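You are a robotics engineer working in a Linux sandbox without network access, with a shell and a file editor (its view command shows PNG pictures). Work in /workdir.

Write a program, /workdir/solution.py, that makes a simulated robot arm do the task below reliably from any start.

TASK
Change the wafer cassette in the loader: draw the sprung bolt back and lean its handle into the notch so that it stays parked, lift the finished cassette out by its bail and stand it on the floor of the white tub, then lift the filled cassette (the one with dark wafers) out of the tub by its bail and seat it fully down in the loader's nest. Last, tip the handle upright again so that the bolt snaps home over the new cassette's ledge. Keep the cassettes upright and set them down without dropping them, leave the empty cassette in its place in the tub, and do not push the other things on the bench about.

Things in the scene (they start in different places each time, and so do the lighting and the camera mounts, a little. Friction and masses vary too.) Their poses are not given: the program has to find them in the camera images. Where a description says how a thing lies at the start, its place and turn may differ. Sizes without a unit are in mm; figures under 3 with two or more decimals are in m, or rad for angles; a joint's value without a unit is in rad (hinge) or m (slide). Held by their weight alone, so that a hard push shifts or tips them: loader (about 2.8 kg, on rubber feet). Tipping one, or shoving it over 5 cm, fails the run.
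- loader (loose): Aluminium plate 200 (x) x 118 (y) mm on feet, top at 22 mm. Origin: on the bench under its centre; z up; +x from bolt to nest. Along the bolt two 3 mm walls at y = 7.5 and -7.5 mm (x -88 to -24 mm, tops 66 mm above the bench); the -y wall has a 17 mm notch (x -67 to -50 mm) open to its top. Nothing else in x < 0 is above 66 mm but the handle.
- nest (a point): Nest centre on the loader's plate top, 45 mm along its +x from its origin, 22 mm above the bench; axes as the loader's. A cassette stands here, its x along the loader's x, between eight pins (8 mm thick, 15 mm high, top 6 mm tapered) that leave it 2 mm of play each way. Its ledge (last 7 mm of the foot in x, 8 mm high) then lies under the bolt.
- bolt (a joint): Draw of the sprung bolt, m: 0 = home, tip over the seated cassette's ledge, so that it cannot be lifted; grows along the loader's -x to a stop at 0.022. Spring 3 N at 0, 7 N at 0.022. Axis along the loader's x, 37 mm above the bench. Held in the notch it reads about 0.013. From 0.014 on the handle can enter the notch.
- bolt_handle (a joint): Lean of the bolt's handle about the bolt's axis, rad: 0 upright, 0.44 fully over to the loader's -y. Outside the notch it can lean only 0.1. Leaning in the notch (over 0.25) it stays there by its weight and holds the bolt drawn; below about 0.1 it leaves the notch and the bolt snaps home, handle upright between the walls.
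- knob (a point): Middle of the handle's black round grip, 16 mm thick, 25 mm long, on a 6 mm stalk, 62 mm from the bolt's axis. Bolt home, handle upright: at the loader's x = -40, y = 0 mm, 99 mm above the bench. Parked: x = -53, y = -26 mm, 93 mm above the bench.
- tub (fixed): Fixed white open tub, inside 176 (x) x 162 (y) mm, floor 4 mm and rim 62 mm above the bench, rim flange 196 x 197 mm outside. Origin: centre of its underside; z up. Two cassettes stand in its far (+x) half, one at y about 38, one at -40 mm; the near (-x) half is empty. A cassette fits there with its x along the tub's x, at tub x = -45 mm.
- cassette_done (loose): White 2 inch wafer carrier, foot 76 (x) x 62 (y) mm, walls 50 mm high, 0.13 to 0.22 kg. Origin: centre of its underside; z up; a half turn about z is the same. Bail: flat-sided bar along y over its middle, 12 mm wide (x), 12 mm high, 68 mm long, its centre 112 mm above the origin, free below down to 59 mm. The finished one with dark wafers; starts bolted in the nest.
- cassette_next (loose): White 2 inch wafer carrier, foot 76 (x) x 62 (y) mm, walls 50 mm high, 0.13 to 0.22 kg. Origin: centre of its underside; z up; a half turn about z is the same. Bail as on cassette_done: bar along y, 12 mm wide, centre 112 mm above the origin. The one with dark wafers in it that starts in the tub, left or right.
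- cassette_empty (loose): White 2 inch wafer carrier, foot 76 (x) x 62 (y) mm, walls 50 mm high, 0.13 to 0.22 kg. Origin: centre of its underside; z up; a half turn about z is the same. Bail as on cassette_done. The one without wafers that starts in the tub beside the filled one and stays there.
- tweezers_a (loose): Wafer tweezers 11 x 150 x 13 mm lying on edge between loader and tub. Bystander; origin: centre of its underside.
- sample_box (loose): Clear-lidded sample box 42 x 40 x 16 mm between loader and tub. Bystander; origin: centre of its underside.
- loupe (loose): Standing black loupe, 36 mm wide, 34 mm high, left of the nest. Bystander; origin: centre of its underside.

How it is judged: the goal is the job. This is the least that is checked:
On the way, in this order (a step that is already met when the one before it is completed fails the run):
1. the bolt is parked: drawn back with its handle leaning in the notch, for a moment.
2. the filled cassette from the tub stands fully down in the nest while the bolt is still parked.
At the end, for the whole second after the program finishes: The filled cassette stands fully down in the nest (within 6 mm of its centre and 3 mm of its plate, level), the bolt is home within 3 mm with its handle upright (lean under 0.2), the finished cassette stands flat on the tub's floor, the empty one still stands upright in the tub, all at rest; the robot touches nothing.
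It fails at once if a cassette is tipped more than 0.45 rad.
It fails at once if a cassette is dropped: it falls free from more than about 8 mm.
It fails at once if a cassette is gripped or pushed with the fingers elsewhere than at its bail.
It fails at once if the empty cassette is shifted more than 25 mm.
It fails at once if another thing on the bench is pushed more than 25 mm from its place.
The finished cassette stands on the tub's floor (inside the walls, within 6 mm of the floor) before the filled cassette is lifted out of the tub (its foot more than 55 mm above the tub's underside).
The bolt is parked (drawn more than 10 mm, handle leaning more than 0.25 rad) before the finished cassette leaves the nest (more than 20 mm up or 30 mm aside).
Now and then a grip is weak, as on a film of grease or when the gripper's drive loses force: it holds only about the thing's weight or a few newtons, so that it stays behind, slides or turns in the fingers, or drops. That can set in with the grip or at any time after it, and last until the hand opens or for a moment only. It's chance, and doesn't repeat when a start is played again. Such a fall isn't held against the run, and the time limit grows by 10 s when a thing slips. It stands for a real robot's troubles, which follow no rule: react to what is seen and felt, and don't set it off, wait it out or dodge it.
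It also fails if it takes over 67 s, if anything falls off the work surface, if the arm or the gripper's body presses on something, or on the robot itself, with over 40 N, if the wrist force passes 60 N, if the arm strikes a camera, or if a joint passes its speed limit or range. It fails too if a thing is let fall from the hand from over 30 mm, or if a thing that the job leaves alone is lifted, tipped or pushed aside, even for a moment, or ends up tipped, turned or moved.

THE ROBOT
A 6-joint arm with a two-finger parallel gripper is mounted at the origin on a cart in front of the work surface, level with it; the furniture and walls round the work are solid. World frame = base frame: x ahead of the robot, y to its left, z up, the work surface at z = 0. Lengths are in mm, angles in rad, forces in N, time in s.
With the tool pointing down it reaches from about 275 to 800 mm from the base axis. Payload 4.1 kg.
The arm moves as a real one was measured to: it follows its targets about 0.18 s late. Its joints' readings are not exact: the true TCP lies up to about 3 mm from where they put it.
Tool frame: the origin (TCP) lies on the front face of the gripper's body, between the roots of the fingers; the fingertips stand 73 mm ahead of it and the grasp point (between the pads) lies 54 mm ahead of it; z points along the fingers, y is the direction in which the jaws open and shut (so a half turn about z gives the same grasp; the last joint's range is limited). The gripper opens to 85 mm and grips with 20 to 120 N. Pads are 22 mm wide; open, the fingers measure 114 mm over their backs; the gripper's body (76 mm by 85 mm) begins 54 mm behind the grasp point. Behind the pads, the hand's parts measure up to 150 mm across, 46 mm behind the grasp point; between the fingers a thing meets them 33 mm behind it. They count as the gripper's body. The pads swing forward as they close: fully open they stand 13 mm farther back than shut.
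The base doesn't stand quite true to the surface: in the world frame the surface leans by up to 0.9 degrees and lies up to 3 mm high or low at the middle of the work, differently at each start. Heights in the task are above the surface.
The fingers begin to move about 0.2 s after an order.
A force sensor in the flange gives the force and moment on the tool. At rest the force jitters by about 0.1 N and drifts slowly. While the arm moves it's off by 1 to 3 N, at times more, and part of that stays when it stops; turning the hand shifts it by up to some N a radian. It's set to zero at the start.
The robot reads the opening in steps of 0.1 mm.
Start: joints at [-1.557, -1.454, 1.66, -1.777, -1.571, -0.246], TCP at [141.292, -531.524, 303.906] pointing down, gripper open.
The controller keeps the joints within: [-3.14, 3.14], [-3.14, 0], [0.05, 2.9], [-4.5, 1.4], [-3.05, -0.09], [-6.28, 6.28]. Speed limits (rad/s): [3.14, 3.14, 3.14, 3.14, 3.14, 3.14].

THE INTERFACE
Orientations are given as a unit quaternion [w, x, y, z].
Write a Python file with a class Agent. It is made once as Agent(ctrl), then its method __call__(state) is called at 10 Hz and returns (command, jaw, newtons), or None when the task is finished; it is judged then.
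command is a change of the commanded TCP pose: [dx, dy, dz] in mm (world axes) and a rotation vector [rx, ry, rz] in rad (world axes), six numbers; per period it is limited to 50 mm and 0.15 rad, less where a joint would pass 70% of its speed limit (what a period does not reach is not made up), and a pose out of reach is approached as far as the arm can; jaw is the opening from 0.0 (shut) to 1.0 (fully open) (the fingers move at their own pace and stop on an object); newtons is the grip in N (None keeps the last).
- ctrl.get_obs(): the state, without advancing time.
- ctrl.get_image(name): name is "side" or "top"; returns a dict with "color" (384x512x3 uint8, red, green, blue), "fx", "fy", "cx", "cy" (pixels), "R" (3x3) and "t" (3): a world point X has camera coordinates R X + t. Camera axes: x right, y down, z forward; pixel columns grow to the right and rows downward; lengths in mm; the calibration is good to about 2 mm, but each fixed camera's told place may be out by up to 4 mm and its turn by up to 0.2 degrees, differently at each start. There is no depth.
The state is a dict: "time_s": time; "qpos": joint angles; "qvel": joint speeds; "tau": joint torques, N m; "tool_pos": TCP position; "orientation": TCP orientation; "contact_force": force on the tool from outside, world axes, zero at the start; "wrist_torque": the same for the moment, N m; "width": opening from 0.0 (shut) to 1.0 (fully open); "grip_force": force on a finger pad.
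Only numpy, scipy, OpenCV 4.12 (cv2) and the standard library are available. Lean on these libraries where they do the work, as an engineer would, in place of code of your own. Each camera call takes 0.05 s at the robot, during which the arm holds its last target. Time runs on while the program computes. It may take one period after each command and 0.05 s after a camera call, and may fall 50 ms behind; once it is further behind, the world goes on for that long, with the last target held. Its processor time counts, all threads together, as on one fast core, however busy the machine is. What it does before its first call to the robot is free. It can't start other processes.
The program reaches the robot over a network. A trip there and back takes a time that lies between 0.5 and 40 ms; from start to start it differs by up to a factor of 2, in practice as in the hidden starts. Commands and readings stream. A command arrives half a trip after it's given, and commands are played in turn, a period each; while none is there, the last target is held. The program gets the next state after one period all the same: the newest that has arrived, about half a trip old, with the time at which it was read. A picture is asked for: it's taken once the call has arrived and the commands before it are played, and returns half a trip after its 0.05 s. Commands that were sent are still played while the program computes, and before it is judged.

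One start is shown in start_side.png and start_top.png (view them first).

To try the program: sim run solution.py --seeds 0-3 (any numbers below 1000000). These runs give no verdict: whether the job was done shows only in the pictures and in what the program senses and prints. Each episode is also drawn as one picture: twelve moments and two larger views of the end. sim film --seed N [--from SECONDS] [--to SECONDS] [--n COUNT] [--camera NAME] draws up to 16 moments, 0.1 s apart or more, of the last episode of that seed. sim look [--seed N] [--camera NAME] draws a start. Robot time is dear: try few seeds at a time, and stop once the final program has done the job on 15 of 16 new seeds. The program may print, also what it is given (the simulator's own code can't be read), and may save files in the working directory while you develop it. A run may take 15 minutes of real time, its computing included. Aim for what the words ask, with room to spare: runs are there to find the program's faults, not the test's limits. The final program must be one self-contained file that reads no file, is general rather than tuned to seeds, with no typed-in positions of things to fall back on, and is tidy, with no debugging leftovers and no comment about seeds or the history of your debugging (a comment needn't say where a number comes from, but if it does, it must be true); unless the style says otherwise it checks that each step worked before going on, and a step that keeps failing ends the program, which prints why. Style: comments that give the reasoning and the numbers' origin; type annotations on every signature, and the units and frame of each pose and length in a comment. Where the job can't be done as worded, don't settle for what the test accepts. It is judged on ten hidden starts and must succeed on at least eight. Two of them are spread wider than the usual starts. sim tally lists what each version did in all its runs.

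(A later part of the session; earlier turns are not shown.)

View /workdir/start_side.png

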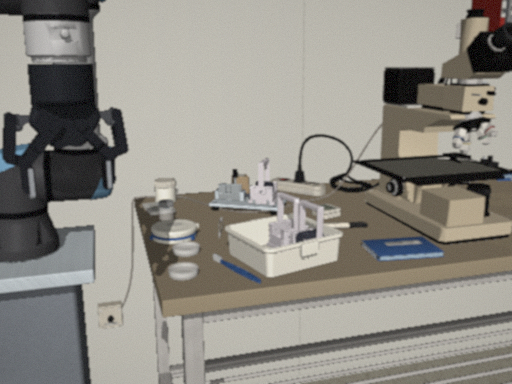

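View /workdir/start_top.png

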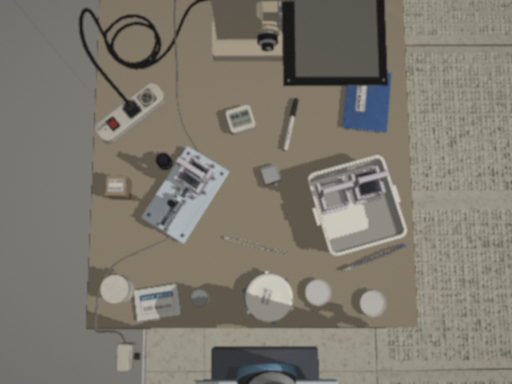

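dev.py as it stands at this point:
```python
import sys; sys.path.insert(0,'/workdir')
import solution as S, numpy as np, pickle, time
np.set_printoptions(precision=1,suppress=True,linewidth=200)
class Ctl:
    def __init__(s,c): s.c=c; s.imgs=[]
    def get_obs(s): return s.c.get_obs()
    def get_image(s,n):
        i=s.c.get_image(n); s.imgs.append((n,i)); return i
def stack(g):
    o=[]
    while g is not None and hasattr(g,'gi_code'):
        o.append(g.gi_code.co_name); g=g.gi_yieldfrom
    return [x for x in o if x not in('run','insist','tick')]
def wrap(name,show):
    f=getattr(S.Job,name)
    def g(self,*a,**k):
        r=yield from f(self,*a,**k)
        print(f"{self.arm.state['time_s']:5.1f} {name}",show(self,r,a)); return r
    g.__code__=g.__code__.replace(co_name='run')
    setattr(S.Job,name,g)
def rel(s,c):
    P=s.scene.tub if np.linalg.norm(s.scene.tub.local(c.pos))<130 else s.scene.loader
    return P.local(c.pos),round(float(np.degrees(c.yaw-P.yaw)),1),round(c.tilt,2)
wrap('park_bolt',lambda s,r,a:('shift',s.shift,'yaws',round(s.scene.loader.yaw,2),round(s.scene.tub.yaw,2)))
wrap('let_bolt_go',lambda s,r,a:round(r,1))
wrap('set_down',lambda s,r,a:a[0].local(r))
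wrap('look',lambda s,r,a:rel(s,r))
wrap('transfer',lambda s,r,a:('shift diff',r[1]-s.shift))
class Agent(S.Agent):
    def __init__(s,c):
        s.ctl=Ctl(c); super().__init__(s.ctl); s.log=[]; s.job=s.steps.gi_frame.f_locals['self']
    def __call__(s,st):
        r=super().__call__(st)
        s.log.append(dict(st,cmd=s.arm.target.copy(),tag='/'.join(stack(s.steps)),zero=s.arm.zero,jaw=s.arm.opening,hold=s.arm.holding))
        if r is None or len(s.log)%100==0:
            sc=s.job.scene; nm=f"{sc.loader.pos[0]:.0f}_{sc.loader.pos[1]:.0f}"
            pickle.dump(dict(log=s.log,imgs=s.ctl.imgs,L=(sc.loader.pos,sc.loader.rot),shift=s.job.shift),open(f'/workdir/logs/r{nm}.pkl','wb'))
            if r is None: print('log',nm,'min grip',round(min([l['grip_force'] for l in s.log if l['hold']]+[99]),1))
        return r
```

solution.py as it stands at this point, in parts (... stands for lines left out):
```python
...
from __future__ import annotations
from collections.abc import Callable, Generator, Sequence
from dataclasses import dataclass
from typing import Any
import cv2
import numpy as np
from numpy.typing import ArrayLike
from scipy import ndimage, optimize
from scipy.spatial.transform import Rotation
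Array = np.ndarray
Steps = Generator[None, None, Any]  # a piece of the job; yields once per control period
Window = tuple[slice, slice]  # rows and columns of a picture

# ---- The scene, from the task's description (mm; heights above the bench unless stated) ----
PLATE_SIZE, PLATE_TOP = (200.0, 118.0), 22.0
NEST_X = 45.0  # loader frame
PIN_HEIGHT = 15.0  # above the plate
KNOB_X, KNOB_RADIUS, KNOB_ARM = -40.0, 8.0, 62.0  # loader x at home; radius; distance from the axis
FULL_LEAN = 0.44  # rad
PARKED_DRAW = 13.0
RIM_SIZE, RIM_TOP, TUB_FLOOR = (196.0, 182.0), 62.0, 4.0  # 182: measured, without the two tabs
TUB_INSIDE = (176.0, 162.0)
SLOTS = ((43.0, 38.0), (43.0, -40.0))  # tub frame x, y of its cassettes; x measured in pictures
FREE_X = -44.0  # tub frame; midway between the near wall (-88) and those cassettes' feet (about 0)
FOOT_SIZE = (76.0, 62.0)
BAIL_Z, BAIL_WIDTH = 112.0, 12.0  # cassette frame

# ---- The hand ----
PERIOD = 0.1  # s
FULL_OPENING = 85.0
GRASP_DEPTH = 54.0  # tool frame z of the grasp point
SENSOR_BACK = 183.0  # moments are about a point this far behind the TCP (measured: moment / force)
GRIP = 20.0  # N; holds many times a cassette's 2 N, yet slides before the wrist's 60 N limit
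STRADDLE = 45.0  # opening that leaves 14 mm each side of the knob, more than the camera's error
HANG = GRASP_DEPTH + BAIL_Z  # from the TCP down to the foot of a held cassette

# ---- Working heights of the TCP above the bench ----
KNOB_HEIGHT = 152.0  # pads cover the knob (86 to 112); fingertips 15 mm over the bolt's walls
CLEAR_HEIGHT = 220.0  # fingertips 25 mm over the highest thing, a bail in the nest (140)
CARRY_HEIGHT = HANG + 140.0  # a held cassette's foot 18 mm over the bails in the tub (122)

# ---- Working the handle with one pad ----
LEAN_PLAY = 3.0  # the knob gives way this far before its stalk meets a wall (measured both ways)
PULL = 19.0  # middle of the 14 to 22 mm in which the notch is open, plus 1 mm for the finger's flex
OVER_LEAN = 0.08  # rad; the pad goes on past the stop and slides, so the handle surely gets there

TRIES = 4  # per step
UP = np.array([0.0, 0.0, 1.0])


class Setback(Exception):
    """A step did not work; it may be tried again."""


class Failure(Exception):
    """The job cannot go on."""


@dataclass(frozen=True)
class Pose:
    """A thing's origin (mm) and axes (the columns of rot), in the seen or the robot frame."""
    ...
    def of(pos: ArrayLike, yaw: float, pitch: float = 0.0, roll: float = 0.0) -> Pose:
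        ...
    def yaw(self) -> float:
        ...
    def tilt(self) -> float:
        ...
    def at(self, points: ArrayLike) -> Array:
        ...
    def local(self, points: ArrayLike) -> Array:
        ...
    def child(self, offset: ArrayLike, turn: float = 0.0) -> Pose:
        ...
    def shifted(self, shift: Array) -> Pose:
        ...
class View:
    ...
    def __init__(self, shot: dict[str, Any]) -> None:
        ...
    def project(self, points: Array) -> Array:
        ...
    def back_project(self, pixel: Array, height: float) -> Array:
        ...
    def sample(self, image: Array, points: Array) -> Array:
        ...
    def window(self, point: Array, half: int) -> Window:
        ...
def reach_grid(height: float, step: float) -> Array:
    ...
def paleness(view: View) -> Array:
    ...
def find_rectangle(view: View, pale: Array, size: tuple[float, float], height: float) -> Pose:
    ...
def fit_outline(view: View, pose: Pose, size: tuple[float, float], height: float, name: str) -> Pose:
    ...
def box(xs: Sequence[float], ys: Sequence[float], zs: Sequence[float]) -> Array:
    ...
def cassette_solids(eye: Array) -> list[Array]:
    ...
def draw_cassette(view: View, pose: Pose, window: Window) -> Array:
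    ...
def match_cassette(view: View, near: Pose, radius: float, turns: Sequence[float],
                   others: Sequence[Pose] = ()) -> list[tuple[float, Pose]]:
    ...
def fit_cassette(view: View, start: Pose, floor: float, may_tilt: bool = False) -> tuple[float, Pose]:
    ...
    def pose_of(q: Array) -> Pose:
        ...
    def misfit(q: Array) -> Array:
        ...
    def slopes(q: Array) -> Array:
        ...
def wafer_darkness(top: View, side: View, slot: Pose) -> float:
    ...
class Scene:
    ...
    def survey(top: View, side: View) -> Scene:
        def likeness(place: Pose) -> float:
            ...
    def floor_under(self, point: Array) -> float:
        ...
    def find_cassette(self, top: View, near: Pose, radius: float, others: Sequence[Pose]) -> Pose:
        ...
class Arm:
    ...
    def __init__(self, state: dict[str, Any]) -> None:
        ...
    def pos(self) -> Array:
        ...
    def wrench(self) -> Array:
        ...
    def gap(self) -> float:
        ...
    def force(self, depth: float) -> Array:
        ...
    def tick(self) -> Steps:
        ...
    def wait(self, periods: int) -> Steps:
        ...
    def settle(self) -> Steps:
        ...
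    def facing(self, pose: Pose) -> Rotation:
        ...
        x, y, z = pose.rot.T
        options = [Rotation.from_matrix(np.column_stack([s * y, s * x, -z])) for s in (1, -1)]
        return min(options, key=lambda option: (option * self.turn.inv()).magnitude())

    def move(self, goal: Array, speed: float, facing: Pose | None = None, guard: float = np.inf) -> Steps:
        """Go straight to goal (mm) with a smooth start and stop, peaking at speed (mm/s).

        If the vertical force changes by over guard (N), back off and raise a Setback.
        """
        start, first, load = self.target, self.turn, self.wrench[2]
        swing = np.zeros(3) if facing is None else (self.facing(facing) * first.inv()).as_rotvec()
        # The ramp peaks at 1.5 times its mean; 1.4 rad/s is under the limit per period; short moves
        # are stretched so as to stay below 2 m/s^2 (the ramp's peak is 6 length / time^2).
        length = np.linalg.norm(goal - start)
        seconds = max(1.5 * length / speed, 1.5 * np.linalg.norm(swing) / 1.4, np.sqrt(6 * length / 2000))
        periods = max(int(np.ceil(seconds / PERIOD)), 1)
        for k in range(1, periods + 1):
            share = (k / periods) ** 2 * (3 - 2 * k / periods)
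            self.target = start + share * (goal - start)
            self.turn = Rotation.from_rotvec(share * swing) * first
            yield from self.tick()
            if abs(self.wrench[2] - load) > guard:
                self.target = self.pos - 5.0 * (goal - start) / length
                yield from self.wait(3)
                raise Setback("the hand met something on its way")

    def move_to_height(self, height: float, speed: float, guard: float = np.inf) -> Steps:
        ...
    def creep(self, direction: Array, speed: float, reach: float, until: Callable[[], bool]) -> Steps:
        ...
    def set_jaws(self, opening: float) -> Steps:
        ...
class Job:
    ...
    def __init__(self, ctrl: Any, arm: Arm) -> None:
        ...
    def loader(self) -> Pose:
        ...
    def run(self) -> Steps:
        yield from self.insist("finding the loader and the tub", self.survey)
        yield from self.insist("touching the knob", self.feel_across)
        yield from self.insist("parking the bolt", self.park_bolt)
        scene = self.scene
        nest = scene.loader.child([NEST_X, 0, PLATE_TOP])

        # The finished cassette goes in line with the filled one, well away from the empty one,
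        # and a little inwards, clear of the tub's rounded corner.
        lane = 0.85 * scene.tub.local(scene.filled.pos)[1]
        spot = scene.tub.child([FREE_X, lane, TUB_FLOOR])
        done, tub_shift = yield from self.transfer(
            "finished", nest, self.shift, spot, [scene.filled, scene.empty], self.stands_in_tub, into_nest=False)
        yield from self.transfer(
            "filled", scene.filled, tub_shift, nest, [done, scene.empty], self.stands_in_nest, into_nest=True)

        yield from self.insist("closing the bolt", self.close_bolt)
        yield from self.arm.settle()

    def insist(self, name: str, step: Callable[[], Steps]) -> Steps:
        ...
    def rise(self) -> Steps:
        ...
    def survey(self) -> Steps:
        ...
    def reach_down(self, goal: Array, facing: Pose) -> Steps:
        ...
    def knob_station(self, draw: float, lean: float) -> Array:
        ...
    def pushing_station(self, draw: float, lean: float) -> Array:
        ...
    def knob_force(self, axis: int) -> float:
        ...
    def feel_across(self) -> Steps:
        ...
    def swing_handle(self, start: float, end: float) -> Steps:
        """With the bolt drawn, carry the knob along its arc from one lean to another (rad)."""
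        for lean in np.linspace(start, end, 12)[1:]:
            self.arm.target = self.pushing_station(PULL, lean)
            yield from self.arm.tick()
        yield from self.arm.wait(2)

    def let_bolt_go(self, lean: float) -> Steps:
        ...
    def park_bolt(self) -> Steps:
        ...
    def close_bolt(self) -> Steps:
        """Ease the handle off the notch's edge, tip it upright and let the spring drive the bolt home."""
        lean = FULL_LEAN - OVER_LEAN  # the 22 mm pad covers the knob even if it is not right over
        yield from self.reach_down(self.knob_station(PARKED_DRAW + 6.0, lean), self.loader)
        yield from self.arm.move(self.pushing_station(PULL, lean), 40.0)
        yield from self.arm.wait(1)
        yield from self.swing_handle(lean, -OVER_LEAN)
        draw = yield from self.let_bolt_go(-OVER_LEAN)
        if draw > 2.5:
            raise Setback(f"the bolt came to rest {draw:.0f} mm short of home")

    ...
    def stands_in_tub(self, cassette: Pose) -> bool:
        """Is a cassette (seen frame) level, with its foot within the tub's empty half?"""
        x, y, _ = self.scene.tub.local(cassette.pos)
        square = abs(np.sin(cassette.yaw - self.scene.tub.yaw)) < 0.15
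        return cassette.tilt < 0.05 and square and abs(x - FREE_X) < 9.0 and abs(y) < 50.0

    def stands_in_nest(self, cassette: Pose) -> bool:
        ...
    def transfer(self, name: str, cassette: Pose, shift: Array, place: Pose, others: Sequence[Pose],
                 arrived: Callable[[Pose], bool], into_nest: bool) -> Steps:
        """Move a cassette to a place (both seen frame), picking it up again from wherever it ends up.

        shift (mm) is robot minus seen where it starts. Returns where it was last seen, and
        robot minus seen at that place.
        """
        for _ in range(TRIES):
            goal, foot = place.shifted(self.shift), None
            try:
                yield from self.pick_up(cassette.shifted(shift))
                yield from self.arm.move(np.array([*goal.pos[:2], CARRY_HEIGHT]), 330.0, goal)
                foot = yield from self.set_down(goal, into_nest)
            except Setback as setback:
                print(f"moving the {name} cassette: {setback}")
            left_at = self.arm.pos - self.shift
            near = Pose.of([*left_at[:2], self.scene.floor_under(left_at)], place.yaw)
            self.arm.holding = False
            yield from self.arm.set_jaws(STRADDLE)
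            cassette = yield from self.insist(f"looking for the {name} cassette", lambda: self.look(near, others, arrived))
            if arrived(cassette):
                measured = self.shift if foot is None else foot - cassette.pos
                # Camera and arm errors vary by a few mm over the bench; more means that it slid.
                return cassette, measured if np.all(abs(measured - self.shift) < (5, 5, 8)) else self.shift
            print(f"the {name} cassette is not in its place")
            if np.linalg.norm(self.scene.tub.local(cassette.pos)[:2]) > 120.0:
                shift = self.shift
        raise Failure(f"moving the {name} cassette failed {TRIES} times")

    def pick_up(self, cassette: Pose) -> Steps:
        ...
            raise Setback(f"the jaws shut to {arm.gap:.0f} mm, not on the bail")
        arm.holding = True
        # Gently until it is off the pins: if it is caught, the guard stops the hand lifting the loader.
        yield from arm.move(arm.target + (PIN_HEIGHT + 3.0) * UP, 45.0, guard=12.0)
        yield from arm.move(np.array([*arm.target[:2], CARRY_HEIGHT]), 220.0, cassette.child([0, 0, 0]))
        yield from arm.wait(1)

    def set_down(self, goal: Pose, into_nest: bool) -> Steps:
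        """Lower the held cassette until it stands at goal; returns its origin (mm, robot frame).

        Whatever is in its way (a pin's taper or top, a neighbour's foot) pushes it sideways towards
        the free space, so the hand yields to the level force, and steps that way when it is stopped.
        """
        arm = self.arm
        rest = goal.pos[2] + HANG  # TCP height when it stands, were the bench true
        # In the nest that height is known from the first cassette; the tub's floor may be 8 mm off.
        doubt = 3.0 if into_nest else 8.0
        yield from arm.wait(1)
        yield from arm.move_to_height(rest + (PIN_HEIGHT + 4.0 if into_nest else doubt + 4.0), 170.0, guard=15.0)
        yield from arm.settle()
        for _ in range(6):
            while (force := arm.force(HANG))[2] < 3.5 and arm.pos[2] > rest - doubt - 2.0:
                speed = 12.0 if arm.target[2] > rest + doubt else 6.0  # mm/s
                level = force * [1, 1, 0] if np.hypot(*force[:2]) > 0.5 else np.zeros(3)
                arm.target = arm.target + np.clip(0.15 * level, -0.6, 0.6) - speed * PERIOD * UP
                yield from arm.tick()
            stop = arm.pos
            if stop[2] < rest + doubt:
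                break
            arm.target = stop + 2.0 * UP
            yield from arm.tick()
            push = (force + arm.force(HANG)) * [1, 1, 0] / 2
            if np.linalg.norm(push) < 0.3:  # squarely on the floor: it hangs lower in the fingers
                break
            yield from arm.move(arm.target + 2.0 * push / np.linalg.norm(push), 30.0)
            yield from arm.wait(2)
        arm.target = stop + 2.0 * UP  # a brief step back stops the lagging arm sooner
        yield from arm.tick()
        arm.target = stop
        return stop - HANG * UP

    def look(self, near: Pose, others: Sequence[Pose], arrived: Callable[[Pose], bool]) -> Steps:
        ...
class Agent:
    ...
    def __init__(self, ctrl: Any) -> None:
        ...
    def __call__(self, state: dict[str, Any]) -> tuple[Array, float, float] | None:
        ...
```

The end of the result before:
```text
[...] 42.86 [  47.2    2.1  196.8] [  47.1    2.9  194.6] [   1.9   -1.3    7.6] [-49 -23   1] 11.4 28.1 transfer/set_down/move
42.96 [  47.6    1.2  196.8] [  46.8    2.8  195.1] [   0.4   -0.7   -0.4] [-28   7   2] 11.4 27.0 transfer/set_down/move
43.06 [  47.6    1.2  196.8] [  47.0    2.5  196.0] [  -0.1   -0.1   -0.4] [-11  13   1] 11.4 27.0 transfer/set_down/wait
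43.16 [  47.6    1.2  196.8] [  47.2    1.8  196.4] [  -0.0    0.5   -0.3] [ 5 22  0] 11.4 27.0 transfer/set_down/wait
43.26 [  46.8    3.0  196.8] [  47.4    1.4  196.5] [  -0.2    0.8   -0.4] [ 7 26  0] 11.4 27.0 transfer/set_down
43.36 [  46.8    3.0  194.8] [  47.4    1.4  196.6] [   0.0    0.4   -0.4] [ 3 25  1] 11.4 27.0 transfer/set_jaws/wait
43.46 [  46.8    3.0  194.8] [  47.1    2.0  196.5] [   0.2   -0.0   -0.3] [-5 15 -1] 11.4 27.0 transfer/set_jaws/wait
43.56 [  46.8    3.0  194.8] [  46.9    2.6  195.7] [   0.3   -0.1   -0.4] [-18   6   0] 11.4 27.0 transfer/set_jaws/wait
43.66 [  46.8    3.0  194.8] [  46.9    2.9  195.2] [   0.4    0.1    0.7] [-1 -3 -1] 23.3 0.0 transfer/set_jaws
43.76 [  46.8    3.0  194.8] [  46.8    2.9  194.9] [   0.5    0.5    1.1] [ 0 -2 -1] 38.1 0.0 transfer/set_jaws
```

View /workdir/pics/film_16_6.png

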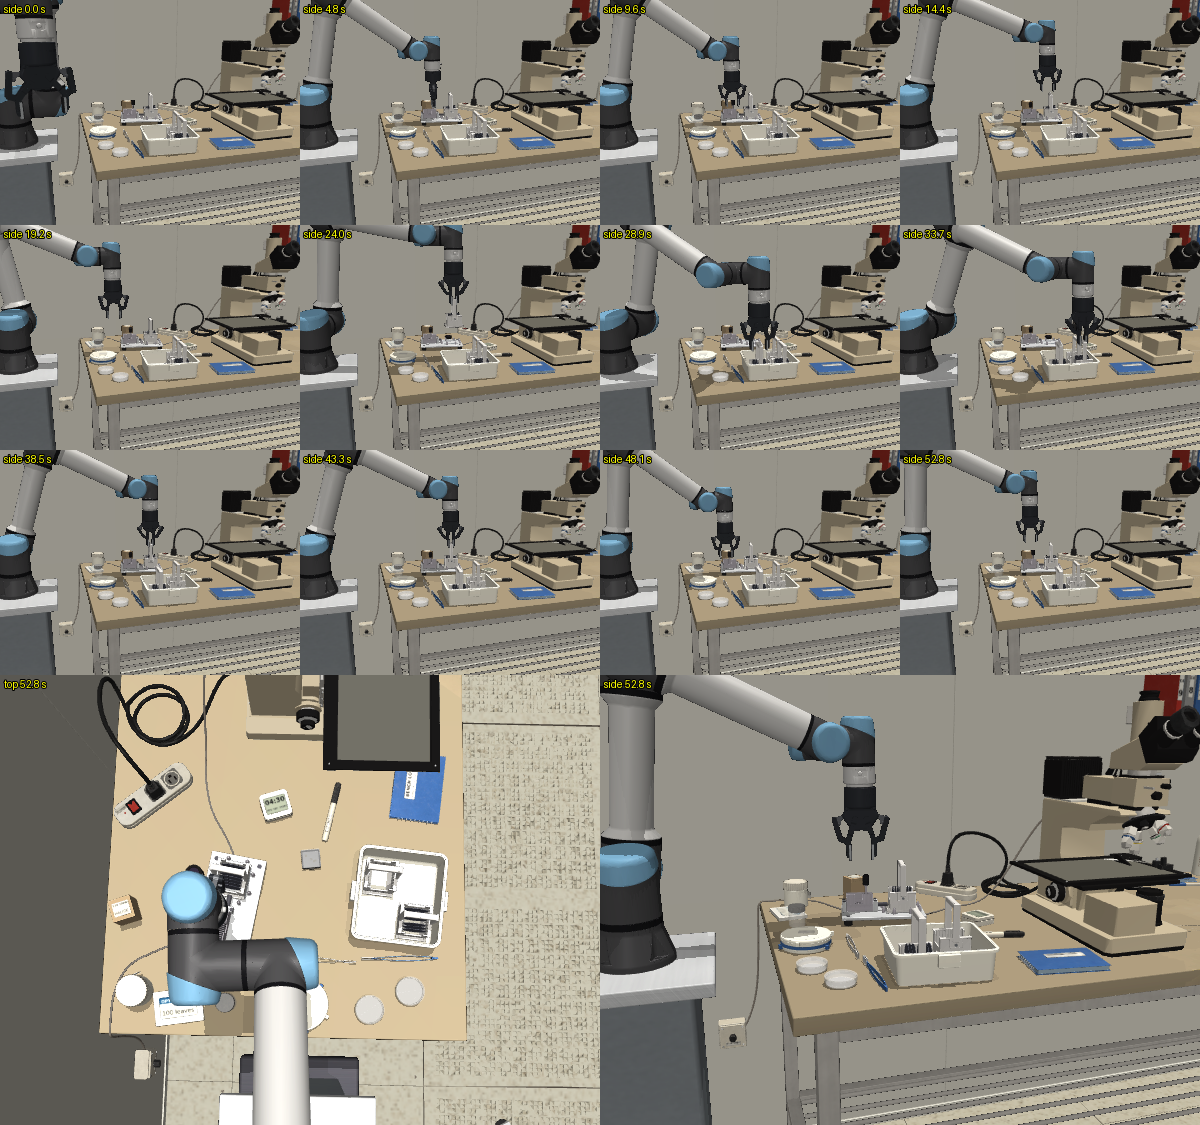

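```bash
cd /workdir; python3 - <<'E'
s=open('solution.py').read()
a=s.index('    def set_down('); b=s.index('    def look(')
s=s[:a]+'''    def set_down(self, goal: Pose, lead: float) -> Steps:
        """Lower the held cassette until it stands at goal; returns its origin (mm, robot frame).

        The last lead mm are felt out. Whatever is in the way (a pin's taper or top, the tub's rim)
        pushes the cassette towards the free space, so the hand steps that way when it is stopped.
        """
        arm = self.arm
        rest = goal.pos[2] + HANG  # TCP height when it stands, were the bench true
        try:
            yield from arm.move_to_height(min(rest + lead, arm.target[2]), 170.0, guard=10.0)
        except Blocked:
            pass  # it may hang lower than thought: feel the rest of the way
        yield from arm.settle()
        last = np.zeros(3)
        for _ in range(TRIES):
            stop, push = yield from self.touch_down(rest)
            height = stop[2] - rest
            # Below the pins' tapers it can only be standing. It also is, though slid down in the
            # fingers, if it is pushed one way and then back, or hardly sideways at all.
            if height < TAPER_HEIGHT - 1.0 or (height < MAX_SLIDE and (push @ last < 0 or np.linalg.norm(push) < 0.3)):
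                break
            last = push
            yield from arm.move(arm.target + 2.5 * push / np.linalg.norm(push), 30.0)
            yield from arm.wait(2)
        else:
            stop, _ = yield from self.touch_down(rest)
        if stop[2] - rest > MAX_SLIDE + HEIGHT_DOUBT:
            raise Failure("something is under the cassette; it would fall if let go")
        arm.target = stop
        return stop - HANG * UP

    def touch_down(self, rest: float) -> Steps:
        """Sink, yielding to the level force, until the cassette is borne; rest is the expected TCP height (mm).

        Returns the TCP position there (mm, robot frame) and the level force (N), the hand 2 mm back up.
        A weak grip slides instead of pressing, so the search ends below the lowest possible floor.
        """
        arm = self.arm
        while (force := arm.force(HANG))[2] < 3.5 and arm.pos[2] > rest - HEIGHT_DOUBT - 2.0:
            speed = 12.0 if arm.target[2] > rest + 4.0 else 7.0  # mm/s; a touch then peaks near 10 to 15 N
            level = force * LEVEL if np.hypot(*force[:2]) > 0.5 else np.zeros(3)
            arm.target = arm.target + np.clip(0.15 * level, -0.6, 0.6) - speed * PERIOD * UP
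            yield from arm.tick()
        stop = arm.pos
        arm.target = stop + 2.0 * UP  # a step back stops the lagging arm sooner
        yield from arm.tick()
        return stop, (force + arm.force(HANG)) * LEVEL / 2

'''+s[b:]
def rep(x,y):
    global s
    assert s.count(x)==1,x
    s=s.replace(x,y)
rep('PIN_HEIGHT = 15.0  # above the plate','PIN_HEIGHT, TAPER_HEIGHT = 15.0, 9.0  # above the plate: the pins\' tops; the foot of their tapers')
rep('''FREE_X = -44.0  # tub frame; midway between the near wall (-88) and those cassettes' feet (about 0)
''','''FREE_X = -45.0  # tub frame x of the room for one more
HEIGHT_DOUBT = 8.0  # how far a height may be off: the bench's offset and lean, and the arm's error
''')
rep('''
# ---- Working heights''','''MAX_SLIDE = 25.0  # a bail that slides farther down the pads has left them

# ---- Working heights''')
rep('UP = np.array([0.0, 0.0, 1.0])\n','UP, LEVEL = np.array([0.0, 0.0, 1.0]), np.array([1.0, 1.0, 0.0])\n')
rep('class Failure(','''class Blocked(Setback):
    """A move was stopped by a force."""


class Failure(''')
rep('back off and raise a Setback.','back off and raise Blocked.')
rep('raise Setback("the hand met','raise Blocked("the hand met')
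rep('''        # The finished cassette goes in line with the filled one, well away from the empty one,
        # and a little inwards, clear of the tub's rounded corner.
        lane = 0.85 * scene.tub.local(scene.filled.pos)[1]
        spot = scene.tub.child([FREE_X, lane, TUB_FLOOR])
''','''        # The finished cassette goes midway between the tub's near wall and the filled one's foot:
        # in line with that one, away from the empty one, and a little inwards of the rounded corner.
        x, y, _ = scene.tub.local(scene.filled.pos)
        spot = scene.tub.child([(x - FOOT_SIZE[0] / 2 - TUB_INSIDE[0] / 2) / 2, 0.85 * y, TUB_FLOOR])
''')
rep('self.stands_in_tub, into_nest=False)','self.stands_in_tub, HEIGHT_DOUBT + 6.0)')
rep('self.stands_in_nest, into_nest=True)','self.stands_in_nest, PIN_HEIGHT + 4.0)')
rep('into_nest: bool) -> Steps:','lead: float) -> Steps:')
rep('''                foot = yield from self.set_down(goal, into_nest)''','''                yield from self.arm.wait(2)
                foot = yield from self.set_down(goal, lead)''')
rep('abs(x - FREE_X) < 9.0','abs(x - FREE_X) < 12.0')
rep('''                measured = self.shift if foot is None else foot - cassette.pos
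                # Camera and arm errors vary by a few mm over the bench; more means that it slid.
                return cassette, measured if np.all(abs(measured - self.shift) < (5, 5, 8)) else self.shift
''','''                # Camera and arm errors vary by a few mm over the bench; more means that it slid.
                # So may a floor that seems high, and the next grip must not be the shallower for it.
                change = np.zeros(3) if foot is None else foot - cassette.pos - self.shift
                return cassette, self.shift + np.clip(change, (-6, -6, -6), (6, 6, 2))
''')
rep('''lean = FULL_LEAN - OVER_LEAN  # the 22''','''lean = FULL_LEAN - 0.04  # the 22''')
open('solution.py','w').write(s)
d=open('dev.py').read()
d=d.replace("""'min grip',round(min([l['grip_force'] for l in s.log if l['hold']]+[99]),1))""","""'dips',[(round(l['time_s'],1),round(l['grip_force']),round(l['tool_pos'][2])) for l in s.log if l['hold'] and l['grip_force']<21])""")
open('dev.py','w').write(d)
E
python3 - <<'E'
import pickle
d=pickle.load(open('/workdir/logs/r545_150.pkl','rb'))
print([(round(l['time_s'],1),round(l['grip_force'],1)) for l in d['log'] if l['hold'] and l['grip_force']<25])
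E
sim run dev.py --seeds 8-15 | grep -v drawn
```

```text
[(15.9, 24.8), (16.0, 12.7), (16.1, 11.9), (16.2, 10.7), (16.3, 9.5), (16.4, 11.9), (16.5, 12.2), (16.6, 12.2), (16.7, 0.0), (33.1, 12.2), (33.2, 7.9), (33.3, 7.4), (33.4, 6.7)]
seed 8: ran (43.25 s, 0.13 s of it while the program computed)
  peaks (forces smoothed over 0.04 s; joint_speed as a share of its limit): {'wrist_N': 8.65, 'joint_speed': 0.57}
  printed:
     13.6 let_bolt_go 12.8
     13.6 park_bolt ('shift', array([ 0.4, -2.3,  0. ]), 'yaws', 0.4, -0.08)
     22.1 set_down [0.  0.  0.9]
     24.1 look (array([-40.1,  30. ,   4. ]), -0.7, 0.0)
     24.1 transfer ('shift diff', array([-1.6,  1.7,  0.9]))
     33.7 set_down [ 0.  -0.   0.4]
     35.7 look (array([46. , -0.2, 22. ]), -1.0, 0.0)
     35.7 transfer ('shift diff', array([-0.9, -0.2,  0.4]))
     41.6 let_bolt_go -0.0
    the cassette is changed
    log 500_245 dips []
seed 9: ran (43.35 s, 0.13 s of it while the program computed)
  peaks (forces smoothed over 0.04 s; joint_speed as a share of its limit): {'wrist_N': 9.21, 'joint_speed': 0.44}
  printed:
     14.4 let_bolt_go 12.6
     14.4 park_bolt ('shift', array([-8.1, -3.5,  0. ]), 'yaws', -0.39, -0.19)
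     22.4 set_down [ 0.1 -0.1  2.5]
     24.4 look (array([-41. ,  30.7,   4. ]), -0.7, 0.0)
     24.4 transfer ('shift diff', array([0.8, 1.1, 2. ]))
     33.8 set_down [0.1 0.1 0. ]
     35.8 look (array([45. ,  0.4, 22. ]), 0.2, 0.0)
     35.8 transfer ('shift diff', array([-0.1, -0.2,  0. ]))
     41.8 let_bolt_go -0.1
    the cassette is changed
    log 567_177 dips []
seed 10: ran (42.25 s, 0.13 s of it while the program computed)
  peaks (forces smoothed over 0.04 s; joint_speed as a share of its limit): {'wrist_N': 10.16, 'joint_speed': 0.49}
  printed:
     14.0 let_bolt_go 12.7
     14.0 park_bolt ('shift', array([-3.5, -5.3,  0. ]), 'yaws', -0.49, 0.2)
     22.0 set_down [ 0.2 -0.2 -0.1]
     24.0 look (array([-43.2,  32.5,   4. ]), -0.1, 0.0)
     24.0 transfer ('shift diff', array([ 2.6,  1.4, -0.1]))
     32.7 set_down [0.1 0.  1.2]
     34.7 look (array([46.4,  0.5, 22. ]), 0.6, 0.0)
     34.7 transfer ('shift diff', array([-1.4,  0.2,  1.2]))
     40.6 let_bolt_go -0.0
    the cassette is changed
    log 578_142 dips []
seed 11: ran (53.37 s, 2.75 s of it while the program computed)
  peaks (forces smoothed over 0.04 s; joint_speed as a share of its limit): {'wrist_N': 21.03, 'joint_speed': 0.42}
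  printed:
     12.8 let_bolt_go 12.7
     12.8 park_bolt ('shift', array([ 3.8, -1. ,  0. ]), 'yaws', 0.12, -0.19)
     21.1 set_down [ 0.  -0.1  1.8]
     23.1 look (array([-41. , -40.9,   8.3]), -1.8, 0.13)
    the finished cassette is not in its place
     30.6 set_down [ 0.2 -0.   6.9]
     32.5 look (array([-40.5, -34.7,   8.1]), -0.9, 0.13)
    the finished cassette is not in its place
     40.0 set_down [ 0.2 -0.   6.7]
     42.0 look (array([-40.4, -35.6,   8.3]), -1.1, 0.13)
    the finished cassette is not in its place
     49.4 set_down [ 0.2 -0.   6.9]
     51.4 look (array([-40.3, -34.8,   8. ]), -1.1, 0.13)
    the finished cassette is not in its place
    stopping: moving the finished cassette failed 4 times
    log 498_126 dips []
seed 12: ran (44.05 s, 0.13 s of it while the program computed)
  peaks (forces smoothed over 0.04 s; joint_speed as a share of its limit): {'wrist_N': 9.22, 'joint_speed': 0.44}
  printed:
     14.0 let_bolt_go 12.6
     14.0 park_bolt ('shift', array([-3.8, -4.8,  0. ]), 'yaws', 0.22, 0.18)
     22.5 set_down [ 0.  -0.2  3.3]
     24.5 look (array([-44.4, -35.6,   4. ]), -0.0, 0.0)
     24.5 transfer ('shift diff', array([3. , 3.1, 2. ]))
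     34.6 set_down [ 0.   0.  -2.3]
     36.6 look (array([43.2,  0.2, 22. ]), -1.2, 0.0)
     36.6 transfer ('shift diff', array([ 1.8,  0.2, -2.3]))
     42.5 let_bolt_go -0.1
    the cassette is changed
    log 517_207 dips [(19.7, 21, 306), (19.8, 21, 306), (19.9, 21, 306), (20.0, 21, 306), (20.1, 21, 304), (20.2, 21, 299), (20.3, 21, 290), (20.4, 21, 278), (20.5, 21, 264), (20.6, 21, 248), (20.7, 21, 232), (20.8, 21, 217), (20.9, 21, 204), (21.0, 21, 194), (21.1, 21, 188), (21.2, 21, 185), (21.3, 21, 184), (21.4, 21, 184), (21.5, 21, 183), (21.6, 21, 182), (21.7, 21, 181), (21.8, 21, 180), (21.9, 21, 179), (22.0, 21, 177)]
seed 13: ran (42.33 s, 0.12 s of it while the program computed)
  peaks (forces smoothed over 0.04 s; joint_speed as a share of its limit): {'wrist_N': 10.63, 'joint_speed': 0.44}
  printed:
     13.6 let_bolt_go 14.1
     13.6 park_bolt ('shift', array([-3.2, -4.1,  0. ]), 'yaws', 0.05, 0.01)
     21.8 set_down [-0.   0.  -0.6]
     23.8 look (array([-40.9,  32.5,   4. ]), 0.3, 0.0)
     23.8 transfer ('shift diff', array([-0. ,  1.2, -0.6]))
     33.0 set_down [0.2 0.  0.7]
     35.0 look (array([46.1,  0.2, 22. ]), -0.5, 0.0)
     35.0 transfer ('shift diff', array([-0.9, -0.2,  0.7]))
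     40.7 let_bolt_go 1.4
    the cassette is changed
    log 533_134 dips []
seed 14: ran (43.36 s, 0.14 s of it while the program computed)
  peaks (forces smoothed over 0.04 s; joint_speed as a share of its limit): {'wrist_N': 10.93, 'joint_speed': 0.43}
  printed:
     13.8 let_bolt_go 14.0
     13.8 park_bolt ('shift', array([-1.1, -6.6,  0. ]), 'yaws', -0.51, -0.21)
     22.1 set_down [ 0.1 -0.   1.9]
     24.1 look (array([-39.9, -35.7,   4. ]), 0.2, 0.0)
     24.1 transfer ('shift diff', array([0.2, 1.6, 1.9]))
     33.8 set_down [-0.  0. -1.]
     35.8 look (array([44.4,  0.3, 22. ]), -0.4, 0.0)
     35.8 transfer ('shift diff', array([ 0.4, -0.5, -1. ]))
     41.8 let_bolt_go -0.1
    the cassette is changed
    log 535_175 dips []
seed 15: ran (43.63 s, 0.12 s of it while the program computed)
  peaks (forces smoothed over 0.04 s; joint_speed as a share of its limit): {'wrist_N': 9.68, 'joint_speed': 0.43}
  printed:
     14.1 let_bolt_go 12.6
     14.1 park_bolt ('shift', array([-3.5, -6.2,  0. ]), 'yaws', -0.64, -0.09)
     22.6 set_down [ 0.1 -0.1 -3.2]
     24.6 look (array([-43.5,  32.9,   4. ]), 0.4, 0.0)
     24.6 transfer ('shift diff', array([ 2.8,  1. , -3.2]))
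     34.0 set_down [ 0.1  0.  -0.3]
     36.0 look (array([45.6, -0.3, 22. ]), 0.6, 0.0)
     36.0 transfer ('shift diff', array([-0.3,  0.6, -0.3]))
     42.0 let_bolt_go -0.1
    the cassette is changed
    log 514_198 dips []
8 run
```

```bash
cd /workdir; cat > t2.py <<'E'
from solution import *; import pickle,sys,glob
np.set_printoptions(precision=2,suppress=True,linewidth=200)
d=pickle.load(open('logs/r498_126.pkl','rb'));I=[i for n,i in d['imgs']]
s=Scene.survey(View(I[0]),View(I[1]));o=[]
for i in I[2:5]:
    top=View(i);near=s.tub.child([-41,-34,4])
    q,c=fit_cassette(top,match_cassette(top,near,8,[0])[0][1],4);c2=s.find_cassette(top,near,130,[s.filled,s.empty])
    print(q,s.tub.local(c.pos),fit_cassette(top,c2,4,True)[0])
    w=top.window(near.at([0,0,55]),40)
    o.append(cv2.resize(np.hstack([top.rgb[w]*1.3,draw_cassette(top,c,w)*255,draw_cassette(top,c2,w)*255]),None,fx=6,fy=6,interpolation=cv2.INTER_CUBIC))
cv2.imwrite('a.png',np.clip(np.vstack(o),0,255).astype(np.uint8)[...,::-1])
E
python3 t2.py; ls pics
```

View /workdir/a.png

```text
0.6787518858909607 [-39.42 -35.21   4.  ] 0.7735666036605835
0.6878005266189575 [-39.09 -29.39   4.  ] 0.7883917689323425
0.6860507726669312 [-38.98 -29.92   4.  ] 0.7816694974899292
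film_10_1.png
film_16_2.png
film_16_3.png
film_16_4.png
film_16_5.png
film_16_6.png
film_16_7.png
film_24_10.png
film_24_11.png
film_24_12.png
film_24_13.png
film_24_14.png
film_24_15.png
film_24_8.png
film_24_9.png
film_9_0.png
look_1.png
look_2.png
```

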